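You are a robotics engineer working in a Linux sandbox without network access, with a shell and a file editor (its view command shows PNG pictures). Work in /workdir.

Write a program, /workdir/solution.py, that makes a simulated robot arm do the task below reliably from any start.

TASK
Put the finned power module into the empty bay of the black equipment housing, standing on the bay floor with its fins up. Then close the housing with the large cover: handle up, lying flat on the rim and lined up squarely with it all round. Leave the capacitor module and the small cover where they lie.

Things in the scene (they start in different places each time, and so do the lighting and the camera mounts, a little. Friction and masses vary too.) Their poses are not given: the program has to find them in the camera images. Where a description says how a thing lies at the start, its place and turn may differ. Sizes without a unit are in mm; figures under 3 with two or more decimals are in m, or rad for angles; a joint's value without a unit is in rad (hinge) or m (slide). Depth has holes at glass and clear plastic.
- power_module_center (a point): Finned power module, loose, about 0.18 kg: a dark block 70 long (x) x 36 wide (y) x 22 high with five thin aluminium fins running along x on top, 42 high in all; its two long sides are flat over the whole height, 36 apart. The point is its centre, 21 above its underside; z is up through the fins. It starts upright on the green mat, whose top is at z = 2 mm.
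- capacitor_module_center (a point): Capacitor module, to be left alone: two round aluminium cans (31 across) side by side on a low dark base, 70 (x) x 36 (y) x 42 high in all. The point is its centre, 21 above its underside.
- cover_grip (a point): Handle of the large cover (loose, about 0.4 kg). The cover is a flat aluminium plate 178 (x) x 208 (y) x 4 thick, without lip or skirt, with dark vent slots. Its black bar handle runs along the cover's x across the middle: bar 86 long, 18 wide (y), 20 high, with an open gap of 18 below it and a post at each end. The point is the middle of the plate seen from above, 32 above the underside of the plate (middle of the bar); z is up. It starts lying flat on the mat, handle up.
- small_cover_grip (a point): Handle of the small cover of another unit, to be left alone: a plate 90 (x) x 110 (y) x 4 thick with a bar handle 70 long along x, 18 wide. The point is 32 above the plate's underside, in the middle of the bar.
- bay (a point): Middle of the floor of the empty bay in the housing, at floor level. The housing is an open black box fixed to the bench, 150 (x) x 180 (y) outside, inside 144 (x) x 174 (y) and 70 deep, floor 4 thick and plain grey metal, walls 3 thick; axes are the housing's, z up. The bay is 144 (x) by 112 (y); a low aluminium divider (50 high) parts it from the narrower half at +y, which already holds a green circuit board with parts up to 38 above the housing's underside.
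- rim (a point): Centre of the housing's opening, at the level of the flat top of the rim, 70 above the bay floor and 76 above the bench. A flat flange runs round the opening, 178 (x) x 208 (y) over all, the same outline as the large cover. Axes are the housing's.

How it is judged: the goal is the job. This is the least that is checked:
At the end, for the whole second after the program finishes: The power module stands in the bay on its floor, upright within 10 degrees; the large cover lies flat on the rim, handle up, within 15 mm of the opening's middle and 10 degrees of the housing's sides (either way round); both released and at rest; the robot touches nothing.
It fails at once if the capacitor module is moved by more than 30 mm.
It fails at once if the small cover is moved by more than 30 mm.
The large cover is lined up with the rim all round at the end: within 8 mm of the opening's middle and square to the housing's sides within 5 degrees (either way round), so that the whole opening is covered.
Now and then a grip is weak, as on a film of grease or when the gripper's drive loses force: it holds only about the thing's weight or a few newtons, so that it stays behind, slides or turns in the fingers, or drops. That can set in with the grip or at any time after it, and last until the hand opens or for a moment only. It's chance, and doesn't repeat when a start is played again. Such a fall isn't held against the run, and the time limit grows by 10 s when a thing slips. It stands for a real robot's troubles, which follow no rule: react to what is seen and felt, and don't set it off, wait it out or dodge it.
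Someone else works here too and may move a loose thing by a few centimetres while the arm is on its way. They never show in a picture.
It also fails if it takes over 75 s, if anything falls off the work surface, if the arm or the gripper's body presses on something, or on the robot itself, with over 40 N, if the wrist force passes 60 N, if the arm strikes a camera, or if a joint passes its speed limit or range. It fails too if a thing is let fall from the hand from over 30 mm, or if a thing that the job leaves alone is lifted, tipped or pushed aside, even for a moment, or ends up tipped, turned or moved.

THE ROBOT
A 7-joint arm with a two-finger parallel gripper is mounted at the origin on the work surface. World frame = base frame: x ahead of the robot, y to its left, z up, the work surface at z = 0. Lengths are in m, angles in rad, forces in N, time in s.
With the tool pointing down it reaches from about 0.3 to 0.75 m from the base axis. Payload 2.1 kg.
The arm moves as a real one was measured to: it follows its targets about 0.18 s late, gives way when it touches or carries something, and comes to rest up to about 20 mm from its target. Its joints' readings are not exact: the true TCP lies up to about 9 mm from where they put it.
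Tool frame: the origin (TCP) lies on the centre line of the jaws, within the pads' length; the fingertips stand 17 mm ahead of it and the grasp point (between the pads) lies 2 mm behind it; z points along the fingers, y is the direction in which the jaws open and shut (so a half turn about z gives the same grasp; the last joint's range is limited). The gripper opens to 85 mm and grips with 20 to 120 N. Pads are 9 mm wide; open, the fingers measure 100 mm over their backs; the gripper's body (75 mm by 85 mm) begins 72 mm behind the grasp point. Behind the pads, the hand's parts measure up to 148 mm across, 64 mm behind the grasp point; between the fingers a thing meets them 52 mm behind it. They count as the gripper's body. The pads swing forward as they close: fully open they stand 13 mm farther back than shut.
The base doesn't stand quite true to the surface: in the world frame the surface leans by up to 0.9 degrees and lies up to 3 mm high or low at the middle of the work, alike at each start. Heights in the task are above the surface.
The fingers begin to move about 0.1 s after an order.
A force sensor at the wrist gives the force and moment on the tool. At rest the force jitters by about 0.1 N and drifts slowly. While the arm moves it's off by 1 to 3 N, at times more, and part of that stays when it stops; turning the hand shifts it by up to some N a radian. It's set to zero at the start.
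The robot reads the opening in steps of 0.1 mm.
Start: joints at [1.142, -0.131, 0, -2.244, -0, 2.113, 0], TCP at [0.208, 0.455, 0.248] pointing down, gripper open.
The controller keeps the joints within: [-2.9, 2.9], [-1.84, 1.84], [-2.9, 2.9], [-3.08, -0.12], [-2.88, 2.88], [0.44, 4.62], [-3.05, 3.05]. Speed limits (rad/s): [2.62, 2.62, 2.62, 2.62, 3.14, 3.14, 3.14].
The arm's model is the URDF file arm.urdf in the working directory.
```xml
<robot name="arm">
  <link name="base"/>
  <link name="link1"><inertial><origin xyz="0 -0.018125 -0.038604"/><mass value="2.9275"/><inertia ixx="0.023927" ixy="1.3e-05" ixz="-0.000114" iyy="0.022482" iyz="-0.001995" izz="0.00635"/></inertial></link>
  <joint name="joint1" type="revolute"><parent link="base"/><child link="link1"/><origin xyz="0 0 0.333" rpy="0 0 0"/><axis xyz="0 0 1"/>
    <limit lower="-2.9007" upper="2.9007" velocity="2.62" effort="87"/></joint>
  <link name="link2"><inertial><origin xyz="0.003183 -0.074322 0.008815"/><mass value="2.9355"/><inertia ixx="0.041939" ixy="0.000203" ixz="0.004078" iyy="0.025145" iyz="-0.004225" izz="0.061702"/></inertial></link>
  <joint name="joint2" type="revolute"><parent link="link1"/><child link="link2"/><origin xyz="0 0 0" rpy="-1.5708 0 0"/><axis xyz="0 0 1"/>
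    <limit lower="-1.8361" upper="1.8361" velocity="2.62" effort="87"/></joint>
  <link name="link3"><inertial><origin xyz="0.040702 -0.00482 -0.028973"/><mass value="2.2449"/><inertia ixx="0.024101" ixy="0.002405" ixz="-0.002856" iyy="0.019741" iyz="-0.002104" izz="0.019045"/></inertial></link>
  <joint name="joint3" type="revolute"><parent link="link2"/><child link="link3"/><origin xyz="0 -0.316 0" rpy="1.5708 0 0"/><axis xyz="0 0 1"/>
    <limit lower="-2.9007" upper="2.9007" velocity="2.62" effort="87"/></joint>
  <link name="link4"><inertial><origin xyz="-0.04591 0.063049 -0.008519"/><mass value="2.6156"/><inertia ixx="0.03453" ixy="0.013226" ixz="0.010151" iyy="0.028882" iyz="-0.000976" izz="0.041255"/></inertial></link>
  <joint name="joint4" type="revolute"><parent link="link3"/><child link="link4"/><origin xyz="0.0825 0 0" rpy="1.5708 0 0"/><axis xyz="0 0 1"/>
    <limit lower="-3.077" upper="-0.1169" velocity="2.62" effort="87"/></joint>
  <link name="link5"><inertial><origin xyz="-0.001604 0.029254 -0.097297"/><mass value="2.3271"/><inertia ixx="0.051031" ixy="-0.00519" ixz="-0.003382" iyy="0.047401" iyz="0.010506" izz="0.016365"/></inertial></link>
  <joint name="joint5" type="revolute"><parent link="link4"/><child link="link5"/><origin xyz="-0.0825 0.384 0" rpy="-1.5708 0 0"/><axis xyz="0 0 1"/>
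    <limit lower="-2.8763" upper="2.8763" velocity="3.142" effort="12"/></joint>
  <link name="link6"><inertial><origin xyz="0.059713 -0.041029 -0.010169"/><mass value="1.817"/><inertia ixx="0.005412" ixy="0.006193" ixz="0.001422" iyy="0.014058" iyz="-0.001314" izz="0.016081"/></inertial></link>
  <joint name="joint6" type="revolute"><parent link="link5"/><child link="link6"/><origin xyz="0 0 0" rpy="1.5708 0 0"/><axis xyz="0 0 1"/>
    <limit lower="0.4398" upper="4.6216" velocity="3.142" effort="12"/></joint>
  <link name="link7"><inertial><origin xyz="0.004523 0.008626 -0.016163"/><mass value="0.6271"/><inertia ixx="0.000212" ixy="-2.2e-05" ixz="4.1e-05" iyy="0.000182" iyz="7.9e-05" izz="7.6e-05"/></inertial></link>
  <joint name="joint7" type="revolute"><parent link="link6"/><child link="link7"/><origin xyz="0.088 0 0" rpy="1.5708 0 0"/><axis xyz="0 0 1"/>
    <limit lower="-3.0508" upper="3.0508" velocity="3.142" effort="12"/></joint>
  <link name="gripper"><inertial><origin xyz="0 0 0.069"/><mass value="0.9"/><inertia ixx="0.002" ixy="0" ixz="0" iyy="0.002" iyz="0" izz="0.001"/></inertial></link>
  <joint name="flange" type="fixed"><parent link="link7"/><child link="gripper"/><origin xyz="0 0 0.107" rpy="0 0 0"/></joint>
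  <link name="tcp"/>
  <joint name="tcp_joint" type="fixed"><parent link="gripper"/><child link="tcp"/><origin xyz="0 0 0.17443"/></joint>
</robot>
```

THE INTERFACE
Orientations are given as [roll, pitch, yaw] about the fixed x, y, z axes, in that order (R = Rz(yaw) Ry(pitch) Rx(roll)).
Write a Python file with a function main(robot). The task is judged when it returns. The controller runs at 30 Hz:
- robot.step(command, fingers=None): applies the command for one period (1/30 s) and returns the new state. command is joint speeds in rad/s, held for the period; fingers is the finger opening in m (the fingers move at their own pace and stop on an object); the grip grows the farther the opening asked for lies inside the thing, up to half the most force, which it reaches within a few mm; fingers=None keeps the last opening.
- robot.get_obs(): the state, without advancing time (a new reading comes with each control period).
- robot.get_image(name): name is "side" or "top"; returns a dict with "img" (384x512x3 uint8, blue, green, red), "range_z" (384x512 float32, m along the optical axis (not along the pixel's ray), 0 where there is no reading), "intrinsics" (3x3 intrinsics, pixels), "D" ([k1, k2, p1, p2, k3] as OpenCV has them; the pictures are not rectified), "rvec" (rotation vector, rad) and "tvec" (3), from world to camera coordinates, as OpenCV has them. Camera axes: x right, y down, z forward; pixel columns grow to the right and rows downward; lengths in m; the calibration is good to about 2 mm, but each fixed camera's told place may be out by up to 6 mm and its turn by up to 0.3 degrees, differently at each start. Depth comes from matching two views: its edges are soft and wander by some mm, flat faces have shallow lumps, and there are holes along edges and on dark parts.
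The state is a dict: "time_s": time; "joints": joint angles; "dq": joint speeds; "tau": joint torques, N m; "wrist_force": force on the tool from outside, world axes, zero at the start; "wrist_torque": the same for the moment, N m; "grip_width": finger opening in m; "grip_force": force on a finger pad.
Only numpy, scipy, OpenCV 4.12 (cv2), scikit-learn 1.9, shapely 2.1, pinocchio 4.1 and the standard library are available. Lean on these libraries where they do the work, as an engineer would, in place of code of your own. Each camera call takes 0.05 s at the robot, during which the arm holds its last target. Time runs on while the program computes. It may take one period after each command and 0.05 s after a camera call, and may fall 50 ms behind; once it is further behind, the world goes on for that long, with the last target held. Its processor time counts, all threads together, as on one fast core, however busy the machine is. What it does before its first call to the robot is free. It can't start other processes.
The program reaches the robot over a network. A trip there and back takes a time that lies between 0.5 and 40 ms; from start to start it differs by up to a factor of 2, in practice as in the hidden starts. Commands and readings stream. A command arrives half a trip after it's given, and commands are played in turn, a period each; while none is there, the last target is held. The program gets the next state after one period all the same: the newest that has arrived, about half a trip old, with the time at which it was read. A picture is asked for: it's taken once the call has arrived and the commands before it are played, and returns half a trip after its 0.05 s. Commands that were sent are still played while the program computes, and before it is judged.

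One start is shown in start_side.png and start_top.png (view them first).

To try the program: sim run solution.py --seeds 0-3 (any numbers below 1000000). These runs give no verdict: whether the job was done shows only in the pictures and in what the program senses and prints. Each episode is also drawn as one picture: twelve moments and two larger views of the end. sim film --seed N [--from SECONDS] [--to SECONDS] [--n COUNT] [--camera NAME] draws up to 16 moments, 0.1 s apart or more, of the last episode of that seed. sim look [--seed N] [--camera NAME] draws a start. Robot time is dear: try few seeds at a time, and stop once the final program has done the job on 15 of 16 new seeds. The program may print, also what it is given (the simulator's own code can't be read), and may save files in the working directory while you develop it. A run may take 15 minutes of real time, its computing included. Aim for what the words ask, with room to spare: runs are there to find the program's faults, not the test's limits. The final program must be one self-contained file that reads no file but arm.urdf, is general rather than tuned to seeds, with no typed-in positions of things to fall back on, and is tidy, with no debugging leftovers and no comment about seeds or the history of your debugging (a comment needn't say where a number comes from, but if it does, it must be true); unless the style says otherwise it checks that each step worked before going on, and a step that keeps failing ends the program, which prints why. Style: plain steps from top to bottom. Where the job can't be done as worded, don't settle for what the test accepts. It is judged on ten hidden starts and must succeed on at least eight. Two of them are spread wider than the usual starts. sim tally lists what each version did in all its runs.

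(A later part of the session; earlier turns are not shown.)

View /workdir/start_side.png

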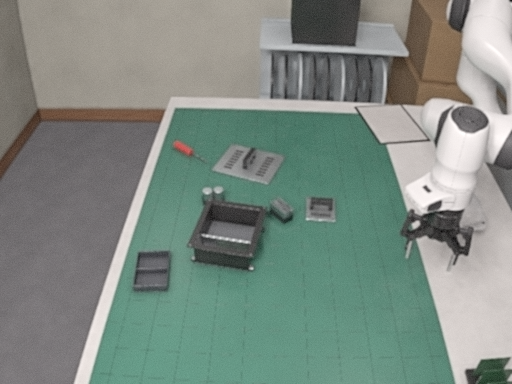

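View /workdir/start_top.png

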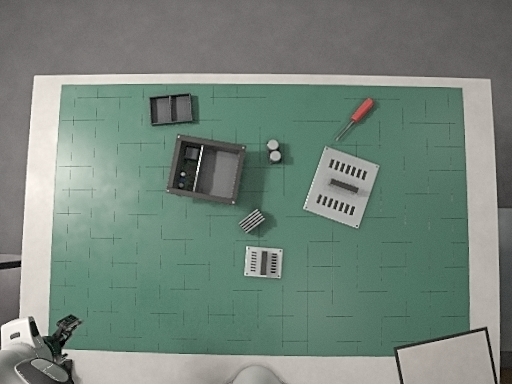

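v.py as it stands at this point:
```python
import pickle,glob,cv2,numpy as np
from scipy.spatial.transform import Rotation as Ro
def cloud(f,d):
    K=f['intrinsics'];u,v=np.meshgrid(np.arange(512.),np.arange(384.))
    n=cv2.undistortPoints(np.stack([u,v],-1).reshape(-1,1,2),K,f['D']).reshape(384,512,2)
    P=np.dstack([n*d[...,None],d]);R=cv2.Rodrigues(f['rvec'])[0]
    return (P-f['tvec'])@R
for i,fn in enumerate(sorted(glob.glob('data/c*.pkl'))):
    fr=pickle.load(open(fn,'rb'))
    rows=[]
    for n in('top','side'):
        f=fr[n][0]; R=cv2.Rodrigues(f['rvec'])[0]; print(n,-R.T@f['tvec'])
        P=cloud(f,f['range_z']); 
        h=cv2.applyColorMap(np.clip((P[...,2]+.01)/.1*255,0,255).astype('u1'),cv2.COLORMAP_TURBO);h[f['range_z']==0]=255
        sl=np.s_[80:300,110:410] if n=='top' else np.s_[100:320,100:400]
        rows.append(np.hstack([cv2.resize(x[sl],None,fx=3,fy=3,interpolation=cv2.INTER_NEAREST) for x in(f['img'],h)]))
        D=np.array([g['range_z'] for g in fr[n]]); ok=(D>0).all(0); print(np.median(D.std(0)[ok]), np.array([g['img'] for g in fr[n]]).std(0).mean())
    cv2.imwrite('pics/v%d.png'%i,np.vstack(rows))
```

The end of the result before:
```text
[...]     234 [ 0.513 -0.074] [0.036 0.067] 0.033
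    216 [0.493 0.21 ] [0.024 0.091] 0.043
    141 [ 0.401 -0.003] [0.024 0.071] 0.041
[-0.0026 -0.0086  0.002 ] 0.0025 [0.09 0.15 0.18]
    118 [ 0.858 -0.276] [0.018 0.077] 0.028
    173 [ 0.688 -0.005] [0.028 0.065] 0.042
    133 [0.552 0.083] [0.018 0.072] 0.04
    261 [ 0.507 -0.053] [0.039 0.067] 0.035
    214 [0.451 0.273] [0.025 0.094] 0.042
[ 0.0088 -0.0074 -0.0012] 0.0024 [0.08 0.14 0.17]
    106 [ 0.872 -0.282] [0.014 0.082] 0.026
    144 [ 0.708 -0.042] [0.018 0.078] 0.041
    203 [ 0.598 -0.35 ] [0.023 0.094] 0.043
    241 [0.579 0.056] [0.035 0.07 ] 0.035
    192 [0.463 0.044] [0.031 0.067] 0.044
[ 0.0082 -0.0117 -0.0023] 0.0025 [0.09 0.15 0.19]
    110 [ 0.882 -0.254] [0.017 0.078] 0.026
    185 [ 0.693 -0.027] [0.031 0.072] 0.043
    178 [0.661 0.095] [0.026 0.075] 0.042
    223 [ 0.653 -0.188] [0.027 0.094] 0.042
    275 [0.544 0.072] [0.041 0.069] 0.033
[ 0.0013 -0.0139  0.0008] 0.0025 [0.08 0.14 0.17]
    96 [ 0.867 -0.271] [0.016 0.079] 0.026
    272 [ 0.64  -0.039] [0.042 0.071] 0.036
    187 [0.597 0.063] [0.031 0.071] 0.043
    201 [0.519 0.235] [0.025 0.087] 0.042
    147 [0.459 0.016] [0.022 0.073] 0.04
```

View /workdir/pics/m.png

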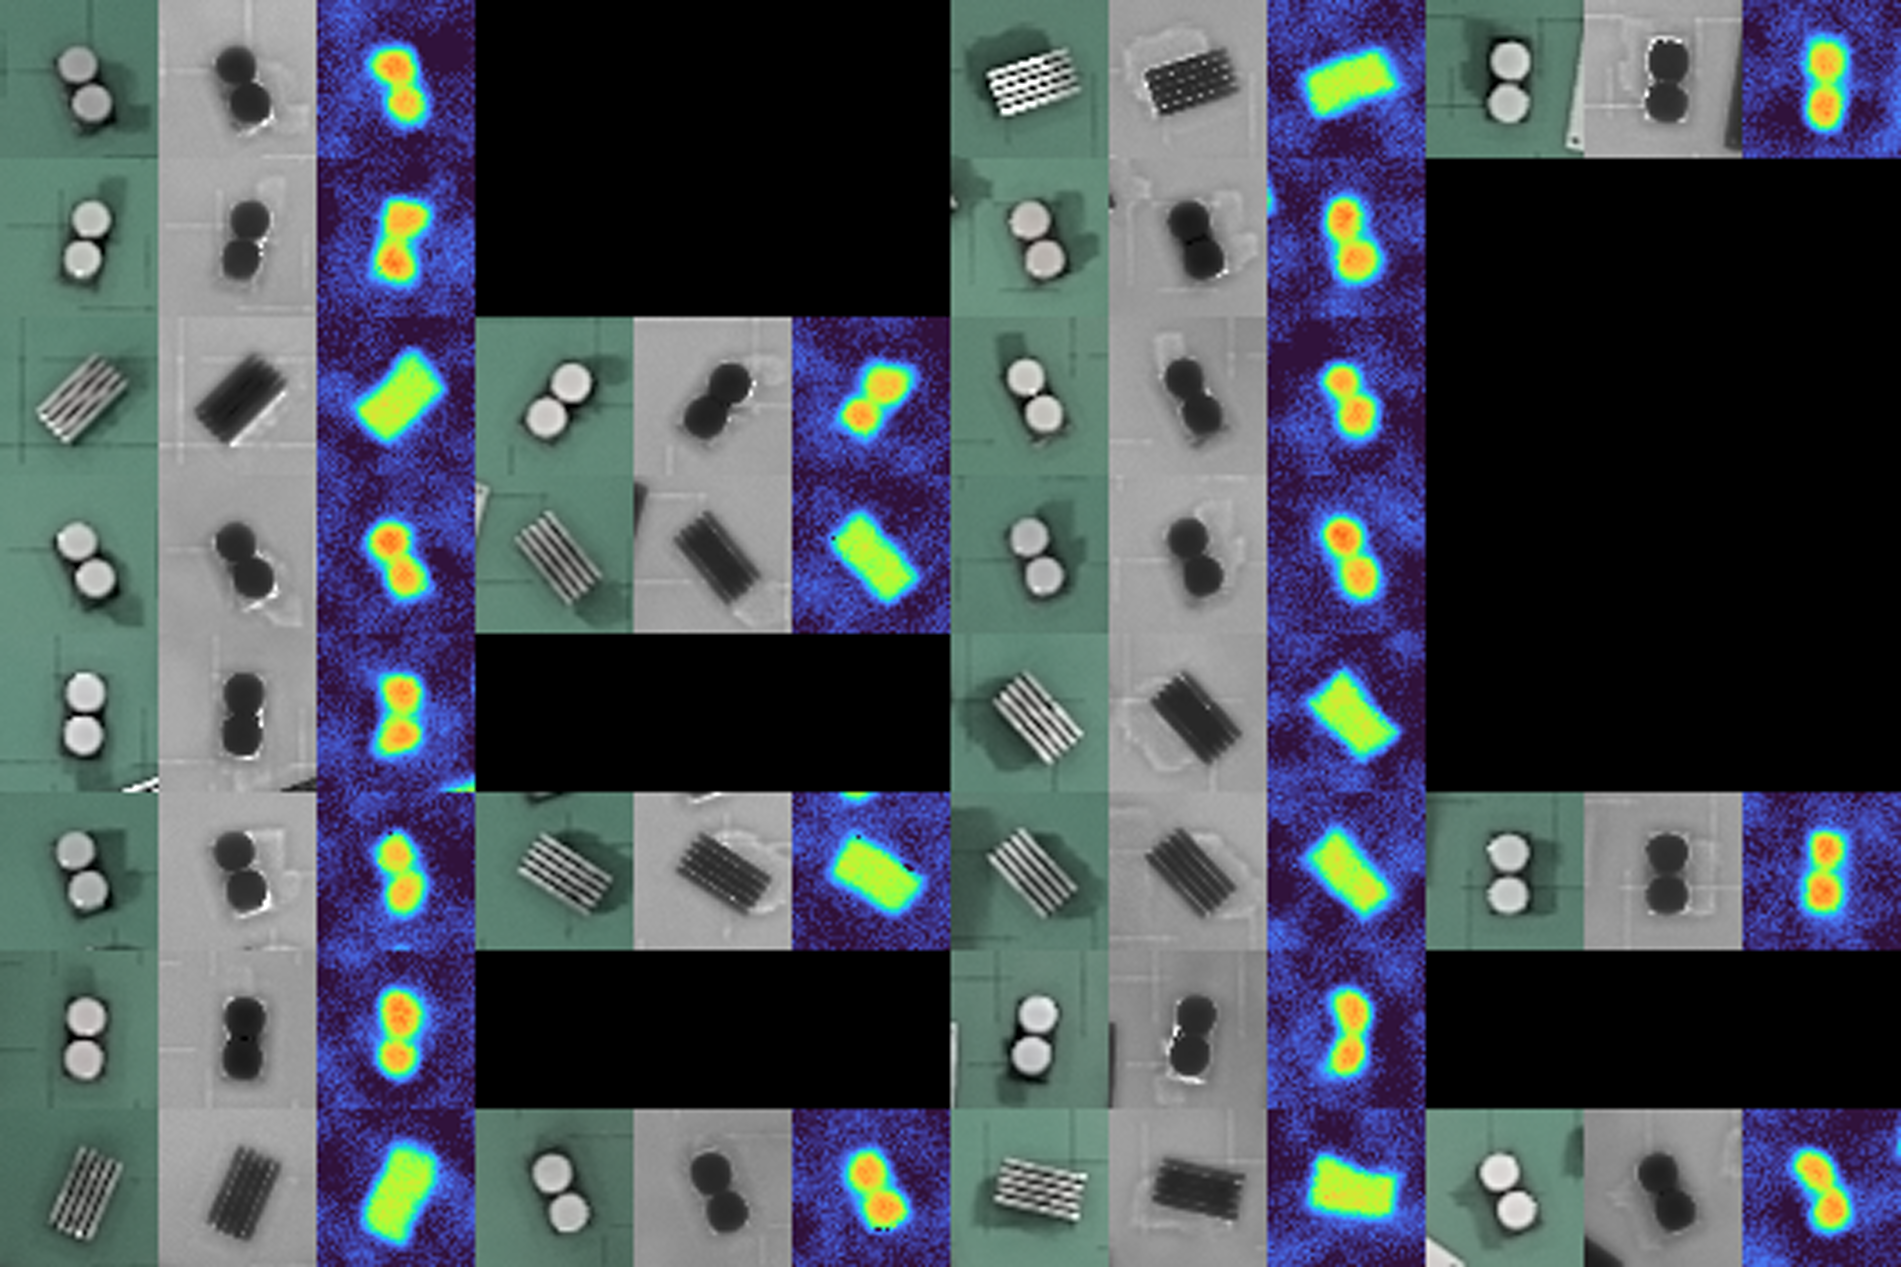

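```bash
cd /workdir; cat > solution.py <<'E'
"""Put the finned power module into the housing's bay, then close the housing.

Poses are pinocchio SE3s with z up. A thing's origin is the middle of its underside (the
housing's: of its opening), with z measured from the bench as the top camera sees it.
"""
from collections import deque
from dataclasses import dataclass
from functools import cached_property

import cv2
import numpy as np
import pinocchio as pin
from shapely import MultiPoint, box

# Things (m)
MAT_Z = 0.002
RIM_Z = 0.076
FLOOR_Z = 0.006
MODULE = np.array([0.070, 0.036, 0.042])
PLATE = np.array([0.178, 0.208, 0.004])     # the large cover; the flange has the same outline
OPENING = np.array([0.144, 0.174])
BAY = np.array([0.144, 0.112])
BAY_Y = (BAY[1] - OPENING[1]) / 2
BAR_WIDTH = 0.018
BAR_TOP = 0.042

# Hand (m)
TIP_AHEAD = 0.017                           # fingertips ahead of the TCP, jaws shut
PAD_WIDTH = 0.009
GRIP_HEIGHT = 0.031                         # TCP above the underside of the thing held
TRAVEL_Z = RIM_Z + GRIP_HEIGHT + 0.035      # clears the rim even if the thing slid down the pads

DT = 1 / 30
ATTEMPTS = 5


class Retry(Exception):
    """An attempt went wrong; the hand is empty and the step can start over."""


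class GiveUp(Exception):
    """The job can't be finished."""


# ---------------------------------------------------------------- geometry

def pose(x=0.0, y=0.0, z=0.0, yaw=0.0, pitch=0.0, roll=0.0):
    return pin.SE3(pin.rpy.rpyToMatrix(roll, pitch, yaw), np.array([x, y, z], float))


def yaw_of(frame):
    return np.arctan2(frame.rotation[1, 0], frame.rotation[0, 0])


def at_height(frame, z):
    return pin.SE3(frame.rotation, np.r_[frame.translation[:2], z])


def apply(frame, points):
    return points @ frame.rotation.T + frame.translation


def grid(xs, ys, z=0.0):
    """Points on a level plane, indexed [x, y]."""
    x, y = np.meshgrid(xs, ys, indexing="ij")
    return np.dstack([x, y, np.full_like(x, z)])


def within(frame, points, size):
    """Which points lie over a rectangle centred on the frame."""
    return (np.abs(apply(frame.inverse(), points)[..., :2]) < np.asarray(size)[:2] / 2).all(-1)


def misfit(a, b):
    """Level distance and turn between two things that look the same after a half turn."""
    turn = (yaw_of(a) - yaw_of(b) + np.pi / 2) % np.pi - np.pi / 2
    return np.linalg.norm((a.translation - b.translation)[:2]), abs(turn)


def disc(radius):
    return cv2.getStructuringElement(cv2.MORPH_ELLIPSE, (2 * radius + 1, 2 * radius + 1))


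# ---------------------------------------------------------------- seeing

class View:
    """The mean of a few pictures from one camera."""

    unit_rays = {}

    def __init__(self, robot, name, count):
        shots = [robot.get_image(name) for _ in range(count)]
        self.name = name
        self.lens = shots[0]["intrinsics"], shots[0]["D"]
        self.mount = shots[0]["rvec"], shots[0]["tvec"]
        self.turn = cv2.Rodrigues(self.mount[0])[0]
        self.eye = -self.turn.T @ self.mount[1]
        _, green, red = cv2.split(sum(s["img"].astype(np.float32) for s in shots) / count)
        self.green = (green - red) / (green + red + 20)     # 0 on grey things, over 0.08 on the mat
        self.light = np.log(red + 20)                       # aluminium outshines the mat in red
        readings = sum(s["range_z"] > 0 for s in shots)
        self.depth = sum(s["range_z"] for s in shots) / np.maximum(readings, 1)

    @cached_property
    def rays(self):
        if self.name not in View.unit_rays:
            rows, cols = np.indices(self.depth.shape, np.float32)
            flat = cv2.undistortPoints(np.dstack([cols, rows]).reshape(-1, 1, 2), *self.lens)
            View.unit_rays[self.name] = np.dstack([flat.reshape(*rows.shape, 2), np.ones_like(rows)])
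        return View.unit_rays[self.name] @ self.turn

    @cached_property
    def mat(self):
        """Pixels on the bare mat, as (rows, columns)."""
        z = self.eye[2] + self.rays[..., 2] * self.depth
        rows, cols = np.nonzero((self.green > 0.08) & (np.abs(z) < 0.035))
        if len(rows) < 5000:
            raise GiveUp(f"the {self.name} camera doesn't see the mat")
        return rows[::16], cols[::16]

    @cached_property
    def points(self):
        """A point for each pixel, with the depth rescaled to put the mat at its known height."""
        on_mat = (MAT_Z - self.eye[2]) / self.rays[..., 2]
        scale = np.linalg.lstsq(self.rays[self.mat], on_mat[self.mat] / self.depth[self.mat], rcond=None)[0]
        depth = np.where(self.depth > 0, self.depth * (self.rays @ scale), on_mat)
        return self.eye + self.rays * depth[..., None]

    @cached_property
    def arm(self):
        """Pixels on or next to the arm, which is all there is above a cover on the rim."""
        high = (self.points[..., 2] > RIM_Z + BAR_TOP + 0.02).astype(np.uint8)
        return cv2.dilate(high, disc(5))

    def slope(self):
        """The bench's rise along the robot's x and y."""
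        seen = self.eye + self.rays[self.mat] * self.depth[self.mat][:, None]
        return np.linalg.lstsq(np.c_[seen[:, :2], np.ones(len(seen))], seen[:, 2], rcond=None)[0][:2]

    def sample(self, image, points):
        """The image's values where a 2-D array of points appears."""
        pixels = cv2.projectPoints(points.reshape(-1, 1, 3), *self.mount, *self.lens)[0]
        pixels = pixels.reshape(*points.shape[:2], 2).astype(np.float32)
        return cv2.remap(image.astype(np.float32), pixels, None, cv2.INTER_LINEAR)


def fit_outline(view, image, step, guess, size, reach, swing):
    """Slide and turn a rectangle in its plane onto edges where the image drops outward by `step`.

    Returns the pose and the length of edge found along the less well seen of its two directions.
    """
    spacing, per_side = 0.001, 24
    along = np.linspace(-0.44, 0.44, per_side)
    for reach, swing in ((reach, swing), (0.003, 0.02)):
        span = int((reach + swing * max(size[:2]) / 2) / spacing) + 4
        outward = np.arange(-span, span + 1) * spacing
        shifts = np.linspace(-reach, reach, 25)
        turns = np.linspace(-swing, swing, 21)
        found = np.zeros((2, len(turns), len(shifts)))
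        scores = np.zeros_like(found)
        for axis, sign in ((0, 1), (0, -1), (1, 1), (1, -1)):
            lateral = along * size[1 - axis]
            local = np.zeros((per_side, len(outward), 3))
            local[..., axis] = sign * (size[axis] / 2 + outward)
            local[..., 1 - axis] = lateral[:, None]
            points = apply(guess, local)
            profile = view.sample(image, points)
            drop = (np.roll(profile, 2, axis=1) - np.roll(profile, -2, axis=1)) / step
            drop[view.sample(view.arm, points) > 0] = 0
            drop = drop.clip(0) / np.maximum(drop.max(axis=1, keepdims=True), 1)
            moved = shifts[None, :, None] + (2 * axis - 1) * turns[:, None, None] * lateral
            column = sign * moved / spacing + span
            left = column.astype(int)
            row = np.arange(per_side)
            hits = drop[row, left] * (left + 1 - column) + drop[row, left + 1] * (column - left)
            scores[axis] += hits.sum(-1)
            found[axis] += (hits > 0.4).mean(-1) * size[1 - axis]
        turn = scores.max(2).sum(0).argmax()
        best = scores[:, turn].argmax(1)
        guess = guess * pose(*shifts[best], yaw=turns[turn])
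    return guess, found[[0, 1], turn, best].min()


@dataclass
class Blob:
    frame: pin.SE3      # at its top, x along its length
    length: float
    width: float
    points: np.ndarray


def blobs(view, mask):
    """Patches of the mask that are big enough to be things and lie within the arm's reach."""
    mask = cv2.morphologyEx(mask.astype(np.uint8), cv2.MORPH_CLOSE, disc(1))
    count, labels, stats, _ = cv2.connectedComponentsWithStats(cv2.morphologyEx(mask, cv2.MORPH_OPEN, disc(1)))
    for label in range(1, count):
        if stats[label, cv2.CC_STAT_AREA] < 60:
            continue
        points = view.points[labels == label]
        centre, sides, angle = cv2.minAreaRect(points[:, :2].astype(np.float32))
        if 0.25 < np.hypot(*centre) < 0.85:
            yaw = np.radians(angle + 90 * (sides[1] > sides[0]))
            yield Blob(pose(*centre, np.percentile(points[:, 2], 80), yaw), max(sides), min(sides), points)


def find_housing(view):
    height = view.points[..., 2]
    for blob in blobs(view, (height > RIM_Z - 0.018) & (view.arm == 0)):
        if abs(blob.length - PLATE[1]) > 0.04 or abs(blob.width - PLATE[0]) > 0.04:
            continue
        guess = at_height(blob.frame, RIM_Z) * pose(yaw=np.pi / 2)
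        rim, edge = fit_outline(view, -view.green, 0.08, guess, PLATE, 0.015, 0.15)
        if edge < 0.2:
            continue
        # The divider and the circuit board stand higher than the empty bay's floor.
        halves = [height[within(rim * pose(y=y), view.points, (0.11, 0.05))].mean() for y in (0.045, -0.045)]
        return rim if halves[0] > halves[1] else rim * pose(yaw=np.pi)
    raise Retry("the open housing isn't to be seen")


def find_cover(view):
    """The large cover: a bar standing out from its surroundings, in a plate of the right outline."""
    height = view.points[..., 2].astype(np.float32)
    proud = cv2.morphologyEx(cv2.medianBlur(height, 3), cv2.MORPH_TOPHAT, np.ones((17, 17), np.uint8))
    best, best_edge = None, 0.18
    for blob in blobs(view, (proud > 0.018) & (view.arm == 0)):
        if not (0.06 < blob.length < 0.115 and blob.width < 0.036):
            continue
        underside = blob.frame.translation[2] - BAR_TOP
        rest = min((MAT_Z, RIM_Z), key=lambda z: abs(z - underside))
        guess = at_height(blob.frame, rest + PLATE[2])
        plate, edge = fit_outline(view, view.light, 0.15, guess, PLATE, 0.015, 0.25)
        if edge > best_edge:
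            best, best_edge = plate * pose(z=-PLATE[2]), edge
    if best is None:
        raise Retry("the large cover isn't to be seen")
    return best


def fin_pattern(view, top):
    """How strongly a module-sized top is striped, and the stripes' turn from its x axis."""
    patch = view.sample(view.light, apply(top, grid(np.arange(-0.024, 0.0241, 0.001), np.arange(-0.011, 0.0111, 0.001))))
    dx, dy = np.gradient(patch - cv2.GaussianBlur(patch, None, 3))
    cosine, sine = np.mean(dy * dy - dx * dx), np.mean(-2 * dx * dy)
    return np.sqrt(np.hypot(cosine, sine)), np.arctan2(sine, cosine) / 2


def raised_things(view, rim):
    """Whatever stands on the mat or in the bay."""
    outside = ~within(rim, view.points, PLATE[:2] + 0.012)
    in_bay = within(rim * pose(y=BAY_Y), view.points, BAY - 0.012)
    height = view.points[..., 2]
    return list(blobs(view, ((outside & (height > 0.020)) | (in_bay & (height > 0.024))) & (view.arm == 0)))


def find_module(view, rim):
    """The upright power module, on the mat or in the bay, and the other raised things."""
    things = raised_things(view, rim)
    best, best_fins = None, 0.05
    for blob in things:
        if not (0.05 < blob.length < 0.095 and 0.028 < blob.width < 0.06):
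            continue
        fins, turn = fin_pattern(view, at_height(blob.frame, MAT_Z + MODULE[2]))
        if fins > best_fins and abs(turn) < 0.5:
            best, best_fins, best_turn = blob, fins, turn
    if best is None:
        raise Retry("the power module isn't to be seen standing with its fins up")
    others = [blob for blob in things if blob is not best]
    guess = best.frame * pose(yaw=best_turn)
    if within(rim, guess.translation, OPENING):
        return at_height(guess, FLOOR_Z), others
    # Seen at a slant, its sides widen the outline evenly about its middle.
    guess = at_height(guess, MAT_Z + MODULE[2] / 2)
    sight = guess.actInv(view.eye)
    size = MODULE[:2] + MODULE[2] * np.abs(sight[:2] / sight[2])
    middle, _ = fit_outline(view, -view.green, 0.08, guess, size, 0.008, 0.1)
    return at_height(middle, MAT_Z), others


def find_fingertips(view, expected):
    """Where the shut fingertips show over bare mat, near `expected` (x along the fingers)."""
    reach, half = 22, 12        # mm
    axis = np.arange(-reach - half, reach + half + 1) * 0.001
    patch = view.sample(view.green, apply(expected, grid(axis, axis)))
    covered = (1 - patch / np.median(patch[-2 * half:])).clip(0, 1)
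    x, y = np.mgrid[-half:half + 1, -half:half + 1]
    shape = (0.5 - x).clip(0, 1) * (0.5 + 500 * PAD_WIDTH - np.abs(y)).clip(0, 1)
    shape = cv2.GaussianBlur(shape.astype(np.float32), None, 1.5)[half - 7:]
    error = cv2.matchTemplate(covered[half - 7:], shape, cv2.TM_SQDIFF) / np.sum(shape ** 2)
    least, _, (col, row), _ = cv2.minMaxLoc(error)
    if least > 0.5:
        raise Retry("the fingertips aren't to be seen")
    return expected.act(np.array([row - reach, col - reach, 0]) * 0.001)


def has_moved(robot, before, thing, radius):
    """Whether bare mat shows near the thing where something lay in the views taken before."""
    for old in before:
        new = View(robot, old.name, 1)
        near = np.linalg.norm(old.points[..., :2] - thing.translation[:2], axis=2) < radius
        was_hidden = cv2.blur(old.green, (3, 3)) < 0.04
        is_mat = cv2.blur(new.green, (3, 3)) > 0.10
        if np.count_nonzero(near & was_hidden & is_mat & (old.arm == 0)) > 15:
            return True
    return False


# ---------------------------------------------------------------- moving

class Arm:
    """Moves the hand: a frame at the TCP with z pointing back from the fingers, y across the jaws."""

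    SPEED_LIMITS = np.array([2.62] * 4 + [3.14] * 3)
    FLIP = pose(roll=np.pi)

    def __init__(self, robot):
        self.model = pin.buildModelFromUrdf("arm.urdf")
        self.data = self.model.createData()
        self.tcp = self.model.getFrameId("tcp")
        self.robot = robot
        self.state = robot.get_obs()
        self.q_goal = self.state["joints"].copy()       # where the joints should be
        self.q_due = self.q_goal.copy()                 # the same, after the arm's lag
        self.q_sent = self.q_goal.copy()                # the controller's target
        self.on_the_way = deque([self.q_goal] * 2)
        self.trim = np.zeros(6)                         # added to the goal against friction and sag
        self.last_error = np.zeros(6)
        self.offset = np.zeros(3)                       # from the camera's coordinates to the joints'
        self.slope = np.zeros(2)
        self.slope_origin = np.zeros(2)
        self.opening = None
        self.held_width = None

    # Kinematics

    def shift(self, position):
        return self.offset + [0, 0, self.slope @ (position[:2] - self.slope_origin)]

    def forward(self, q):
        pin.framesForwardKinematics(self.model, self.data, q)
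        hand = self.data.oMf[self.tcp] * self.FLIP
        return pin.SE3(hand.rotation, hand.translation - self.shift(hand.translation))

    def joint_step(self, q, twist):
        """The joint motion that gives a small motion of the hand, with the elbow kept upright."""
        jacobian = pin.computeFrameJacobian(self.model, self.data, q, self.tcp, pin.LOCAL_WORLD_ALIGNED)
        jacobian[:, 2] = 0
        return jacobian.T @ np.linalg.solve(jacobian @ jacobian.T + 1e-4 * np.eye(6), twist)

    @staticmethod
    def twist(start, end):
        return np.r_[end.translation - start.translation, pin.log3(end.rotation @ start.rotation.T)]

    def inverse(self, hand, q):
        """Joints for the hand's pose, starting the search at q; None if it is out of reach."""
        for _ in range(60):
            error = self.twist(self.forward(q), hand)
            if np.linalg.norm(error) < 5e-5:
                inside = (q > self.model.lowerPositionLimit + 0.1) & (q < self.model.upperPositionLimit - 0.1)
                return q if inside.all() else None
            step = self.joint_step(q, error)
            q = q + step * min(1, 0.3 / np.abs(step).max())
        return None

    def plan(self, hand):
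        """Joints for the pose or its half-turned twin, whichever takes less turning of the wrist."""
        azimuth = np.arctan2(hand.translation[1], hand.translation[0])
        options = []
        for twin in (hand, hand * pose(yaw=np.pi)):
            wrist = (azimuth - yaw_of(twin) + np.pi) % (2 * np.pi) - np.pi
            q = self.inverse(twin, np.array([azimuth, 0, 0, -2.3, 0, 2.3, wrist]))
            if q is not None and abs(q[6]) < 2.7:
                options.append(q)
        if not options:
            raise GiveUp(f"the arm can't reach {hand.translation.round(3)}")
        return min(options, key=lambda q: abs(q[6] - self.q_goal[6]))

    @property
    def hand(self):
        return self.forward(self.state["joints"])

    @property
    def goal(self):
        return self.forward(self.q_goal)

    @property
    def width(self):
        return self.state["grip_width"]

    # Control

    def tick(self, q=None, servo=0.0):
        """One period toward q. `servo` switches the trim's PI loop on, as a whole or axis by axis."""
        if q is not None:
            self.q_goal = q
        self.on_the_way.append(self.q_goal)
        self.q_due += (self.on_the_way.popleft() - self.q_due) * 0.28
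        error = self.twist(self.hand, self.forward(self.q_due))
        self.trim += servo * (5.0 * DT * error + 0.7 * (error - self.last_error))
        self.trim = self.trim.clip(*np.outer([-1, 1], [0.025] * 3 + [0.08] * 3))
        self.last_error = error
        target = self.q_goal + self.joint_step(self.q_goal, self.trim)
        speed = (target - self.q_sent) / DT
        speed /= max(1, np.max(np.abs(speed) / (0.8 * self.SPEED_LIMITS)))
        self.q_sent += speed * DT
        self.state = self.robot.step(speed, self.opening)
        if self.held_width is not None and self.width < self.held_width - 0.008:
            self.held_width = None
            raise Retry("it slipped out of the fingers")

    def wait(self, seconds):
        for _ in range(round(seconds / DT)):
            self.tick()

    def settle(self, tolerance=0.001):
        for _ in range(36):
            error = self.twist(self.hand, self.goal)
            if np.linalg.norm(error[:3]) < tolerance and np.linalg.norm(error[3:]) < 10 * tolerance:
                return
            self.tick(servo=1.0)

    def ramp(self, seconds):
        """Smooth progress from 0 to 1, a value for each period."""
        s = np.linspace(0, 1, int(seconds / DT) + 2)[1:]
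        return s ** 3 * (10 - 15 * s + 6 * s * s)

    def swing(self, hand, speed=0.45):
        """Travel through free space, the joints moving in step."""
        start, end = self.q_goal, self.plan(hand)
        distance = np.linalg.norm(hand.translation - self.goal.translation)
        turning = np.max(np.abs(end - start) / self.SPEED_LIMITS)
        for s in self.ramp(max(0.3 + distance / speed, 2.8 * turning)):
            self.tick(start + s * (end - start))

    def toward(self, hand, servo):
        q = self.inverse(hand, self.q_goal)
        if q is None:
            raise GiveUp(f"the arm can't reach {hand.translation.round(3)}")
        self.tick(q, servo)

    def glide(self, hand, speed=0.16):
        """Move in a straight line."""
        start = self.goal
        twist = self.twist(start, hand)
        for s in self.ramp(0.3 + max(np.linalg.norm(twist[:3]) / speed, np.linalg.norm(twist[3:]))):
            self.toward(pin.SE3(pin.exp3(s * twist[3:]) @ start.rotation, start.translation + s * twist[:3]),
                        servo=np.array([1, 1, 0, 1, 1, 1]))

    def rise(self, z=TRAVEL_Z):
        if self.goal.translation[2] < z - 0.002:
            self.glide(at_height(self.goal, z))

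    def lower(self, z, slow_from):
        """Go straight down to z, creeping below `slow_from`. True if it stopped on touching something."""
        start = self.goal
        level, speed = start.translation[2], 0.0
        forces = deque([self.state["wrist_force"]] * 2, maxlen=2)
        resting = self.state["wrist_force"]
        while self.hand.translation[2] > z + 0.001 and level > z - 0.015:
            above = max(level - slow_from, 0)
            speed = min(speed + 0.5 * DT, 0.10, np.sqrt(0.03 ** 2 + 0.6 * above))
            level -= speed * DT
            self.toward(at_height(start, level), servo=np.array([1, 1, 0, 1, 1, 1]))
            forces.append(self.state["wrist_force"])
            push = np.mean(forces, axis=0) - resting
            touched = push[2] > 4.5 + 25 * speed or np.linalg.norm(push[:2]) > 10
            if touched:
                break
        else:
            touched = False
        self.toward(at_height(start, max(level, self.hand.translation[2])), servo=0.0)
        return touched

    def fingers(self, opening):
        """Order an opening and wait until the fingers have stopped."""
        self.opening, self.held_width = opening, None
        self.wait(0.2)
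        widths = deque(maxlen=4)
        for _ in range(45):
            self.tick()
            widths.append(self.width)
            if len(widths) == 4 and np.ptp(widths) < 0.0004:
                return


# ---------------------------------------------------------------- steps

def attempt(name, step, *args):
    """Do a step, starting it over when it goes wrong."""
    for _ in range(ATTEMPTS):
        try:
            return step(*args)
        except Retry as trouble:
            reason = trouble
            print(f"{name}: {reason}")
    raise GiveUp(f"{name} failed {ATTEMPTS} times; the last time, {reason}")


def look(arm):
    """Draw the hand back out of the cameras' way and take the top and side views."""
    x, y, _ = arm.goal.translation
    if x > 0.29:
        arm.rise()
        arm.swing(pose(yaw=np.arctan2(y, x)) * pose(0.28, 0, 0.2, yaw=-arm.q_goal[6]))
        arm.wait(0.1)
    return View(arm.robot, "top", 3), View(arm.robot, "side", 2)


def survey(arm):
    """Find the housing and the bench's lean."""
    top, _ = look(arm)
    rim = find_housing(top)
    arm.slope, arm.slope_origin = top.slope(), np.array([0.55, 0.0])
    return rim, top


def calibrate_hand(arm, empty_view):
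    """Show the top camera the shut fingertips over bare mat, to match its coordinates to the joints'."""
    tilt = 0.8
    spots = grid(np.arange(0.56, 0.70, 0.01), np.arange(-0.2, 0.2, 0.01), TRAVEL_Z - 0.01)
    bare = (cv2.medianBlur(empty_view.green, 5) > 0.06).astype(np.uint8)
    room = empty_view.sample(cv2.distanceTransform(bare, cv2.DIST_L2, 3), spots)
    cost = np.linalg.norm(spots[..., :2] - arm.slope_origin, axis=2) - 0.05 * room.clip(0, 16)
    spot = spots.reshape(-1, 3)[cost.argmin()]
    azimuth = np.arctan2(spot[1], spot[0])

    arm.opening = 0.0
    arm.swing(pose(*spot, azimuth, pitch=-tilt) * pose(z=TIP_AHEAD))
    arm.wait(0.35)
    view = View(arm.robot, "top", 3)
    arm.tick()
    hand = arm.hand
    edge = max((hand.act(np.array([x, 0, -TIP_AHEAD])) for x in (-PAD_WIDTH / 2, PAD_WIDTH / 2)),
               key=lambda point: point[2])
    seen = find_fingertips(view, pose(*edge, azimuth))
    arm.offset += edge - seen


def pick(arm, views, thing, width, opening, radius):
    """Grip the thing across its y axis and lift it to travelling height."""
    grip = thing * pose(z=GRIP_HEIGHT)
    grip_z = grip.translation[2]
    arm.opening = opening
    arm.swing(at_height(grip, max(TRAVEL_Z, grip_z + 0.05)))
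    arm.settle(0.002)
    if has_moved(arm.robot, views, thing, radius):
        raise Retry("something was moved while the arm was on its way")

    if arm.lower(grip_z, slow_from=grip_z + 0.005):
        if arm.hand.translation[2] > grip_z + 0.010:
            raise Retry("the hand met something on its way down")
        arm.rise(arm.hand.translation[2] + 0.008)
    if has_moved(arm.robot, views, thing, radius):
        raise Retry("something was moved while the hand came down")

    arm.fingers(0.0)
    if abs(arm.width - width) > 0.005:
        closed_to = arm.width
        arm.fingers(opening)
        raise Retry(f"the fingers closed to {1000 * closed_to:.0f} mm instead of {1000 * width:.0f}")
    arm.held_width = arm.width
    gripped_at = arm.hand
    arm.rise(max(TRAVEL_Z, grip_z + 0.02))
    return gripped_at


def module_opening(module, others, rim):
    """The widest opening that keeps the fingers' backs well clear of the module's neighbours."""
    local = module.inverse()
    outlines = [MultiPoint(apply(local, blob.points)[:, :2]).convex_hull for blob in others]
    outlines.append(MultiPoint(apply(local * rim, grid(*np.outer(PLATE[:2], [-0.5, 0.5]))).reshape(-1, 3)[:, :2]).convex_hull.boundary)
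    for opening in np.arange(0.070, 0.051, -0.004):
        fingers = box(-0.011, -opening / 2 - 0.012, 0.011, opening / 2 + 0.012)
        if all(fingers.distance(outline) > 0.012 for outline in outlines):
            return opening
    return 0.052


def fit_module(arm, rim, views):
    """Stand the power module in the bay. Returns the views that show it there."""
    bay = at_height(rim * pose(y=BAY_Y), FLOOR_Z)
    module, others = find_module(views[0], rim)
    opening = module_opening(module, others, rim)
    gripped_at = pick(arm, views, module, MODULE[1], opening, radius=0.11)

    # The jaws open along the bay's length, where the hand has the most room.
    arm.swing(at_height(bay * pose(yaw=np.pi / 2), TRAVEL_Z), speed=0.25)
    arm.settle(0.002)
    floor_z = gripped_at.translation[2] + FLOOR_Z - MAT_Z
    arm.lower(floor_z - 0.008, slow_from=floor_z + 0.008)
    if arm.hand.translation[2] > floor_z + 0.030:
        arm.rise()
        arm.swing(at_height(gripped_at, TRAVEL_Z), speed=0.25)
        arm.settle(0.002)
        arm.lower(gripped_at.translation[2] - 0.008, slow_from=gripped_at.translation[2] + 0.008)
        arm.fingers(opening)
        raise Retry("the module caught on the housing and was put back")
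    arm.fingers(0.056)


def close_cover(arm, rim, views):
    cover = find_cover(views[0])
    gripped_at = pick(arm, views, cover, BAR_WIDTH, 0.055, radius=0.16)
    seated_z = gripped_at.translation[2] - cover.translation[2] + RIM_Z
    arm.swing(at_height(rim, TRAVEL_Z), speed=0.25)
    arm.settle()
    plate_top = rim * pose(z=PLATE[2])
    for corrections_left in (2, 1, 0):
        arm.lower(seated_z - 0.012, slow_from=seated_z + 0.008)
        arm.wait(0.15)
        view = View(arm.robot, "top", 2)
        plate, edge = fit_outline(view, view.light, 0.15, plate_top, PLATE, 0.02, 0.1)
        distance, turn = misfit(plate, rim)
        print("held", (plate.translation - rim.translation).round(4), round(turn, 3), edge)
        if edge < 0.025 or (distance < 0.002 and turn < 0.02) or not corrections_left:
            break
        corrected = plate_top * plate.inverse() * arm.hand
        clear_z = corrected.translation[2] + 0.012
        arm.rise(clear_z)
        arm.glide(pose(*corrected.translation[:2], clear_z, yaw_of(corrected)))
        arm.settle()
    arm.fingers(0.05)


def install_module(arm, rim):
    views = look(arm)
    fit_module(arm, rim, views)


def main(robot):
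    arm = Arm(robot)
    try:
        views = look(arm)
        rim = find_housing(views[0])
        arm.slope, arm.slope_origin = views[0].slope(), np.array([0.55, 0.0])
        calibrate_hand(arm, views[0])
        print("offset", arm.offset.round(4), arm.state["time_s"])
        for _ in range(ATTEMPTS):
            try:
                module, _ = find_module(views[0], rim)
                print("module", module.translation.round(3), arm.state["time_s"])
                if within(rim * pose(y=BAY_Y), module.translation, BAY):
                    print(" in bay", (rim * pose(y=BAY_Y)).actInv(module.translation).round(4))
                    break
                fit_module(arm, rim, views)
            except Retry as trouble:
                print(trouble, arm.state["time_s"])
            views = look(arm)
        for _ in range(ATTEMPTS):
            try:
                cover = find_cover(views[0])
                distance, turn = misfit(cover, rim)
                print("cover", (cover.translation - rim.translation).round(4), round(turn, 3), arm.state["time_s"])
                if distance < 0.004 and turn < 0.04:
                    break
                close_cover(arm, rim, views)
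            except Retry as trouble:
                print(trouble, arm.state["time_s"])
            views = look(arm)
    except GiveUp as reason:
        print(f"Stopped: {reason}")
E
cat > off.py <<'E'
import pickle,glob,cv2,numpy as np,time,solution as S
from solution import *
fs=sorted(glob.glob('data/c*.pkl'),key=lambda s:int(s[6:].split('_')[0]))
class Rb:
    def __init__(s,fr):s.fr=fr;s.i=0
    def get_image(s,n):s.i+=1;return s.fr[n][s.i%len(s.fr[n])]
def draw(im,v,T,size,z=0,k=3):
    p=apply(T,np.array([[1,1,0],[1,-1,0],[-1,-1,0],[-1,1,0],[1,1,0],[0,1.3,0]])*np.r_[size[:2],0]/2+[0,0,z])
    uv=cv2.projectPoints(p,*v.mount,*v.lens)[0][:,0];cv2.polylines(im,[((uv+.5)*k*16-8).astype('i4')],False,(0,0,255),1,16,4)
if __name__=='__main__':
  ims=[]
  of=S.fit_outline
  def fo(*a):
    r=of(*a);print('   edge',round(r[1],3),end='');return r
  S.fit_outline=fo
  ofp=S.fin_pattern
  def fp(*a):
    r=ofp(*a);print('   fins',np.round(r,3),end='');return r
  S.fin_pattern=fp
  for fn in fs:
    fr=pickle.load(open(fn,'rb'));t=time.process_time();v=View(Rb(fr),'top',3)
    rim=find_housing(v);t1=time.process_time();c=find_cover(v);t2=time.process_time();m,o=find_module(v,rim);op=module_opening(m,o,rim);t3=time.process_time()
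    sv=View(Rb(fr),'side',2)
    print('\n',np.round([t1-t,t2-t1,t3-t2],2),round(op,3),np.round(np.degrees(yaw_of(rim))),has_moved(Rb(fr),(v,sv),m,.16),round(time.process_time()-t3,2))
    im=cv2.resize(fr['top'][0]['img'],None,fx=3,fy=3,interpolation=cv2.INTER_CUBIC)
    draw(im,v,rim,PLATE);draw(im,v,c,PLATE,.004);draw(im,v,m,MODULE,.042);ims.append(im[380:880,280:1240])
  for k in(0,1):cv2.imwrite('pics/o%d.png'%k,np.vstack([np.hstack(ims[i:i+2]) for i in range(8*k,8*k+8,2)]))
E
OMP_NUM_THREADS=1 python off.py
```

View /workdir/pics/o0.png

```text
   edge 0.178
Traceback (most recent call last):
  File "/workdir/off.py", line 22, in <module>
    rim=find_housing(v);t1=time.process_time();c=find_cover(v);t2=time.process_time();m,o=find_module(v,rim);op=module_opening(m,o,rim);t3=time.process_time()
  File "/workdir/solution.py", line 218, in find_housing
    raise Retry("the open housing isn't to be seen")
solution.Retry: the open housing isn't to be seen
```

```text
The path /workdir/pics/o0.png does not exist. Please provide a valid path.
```

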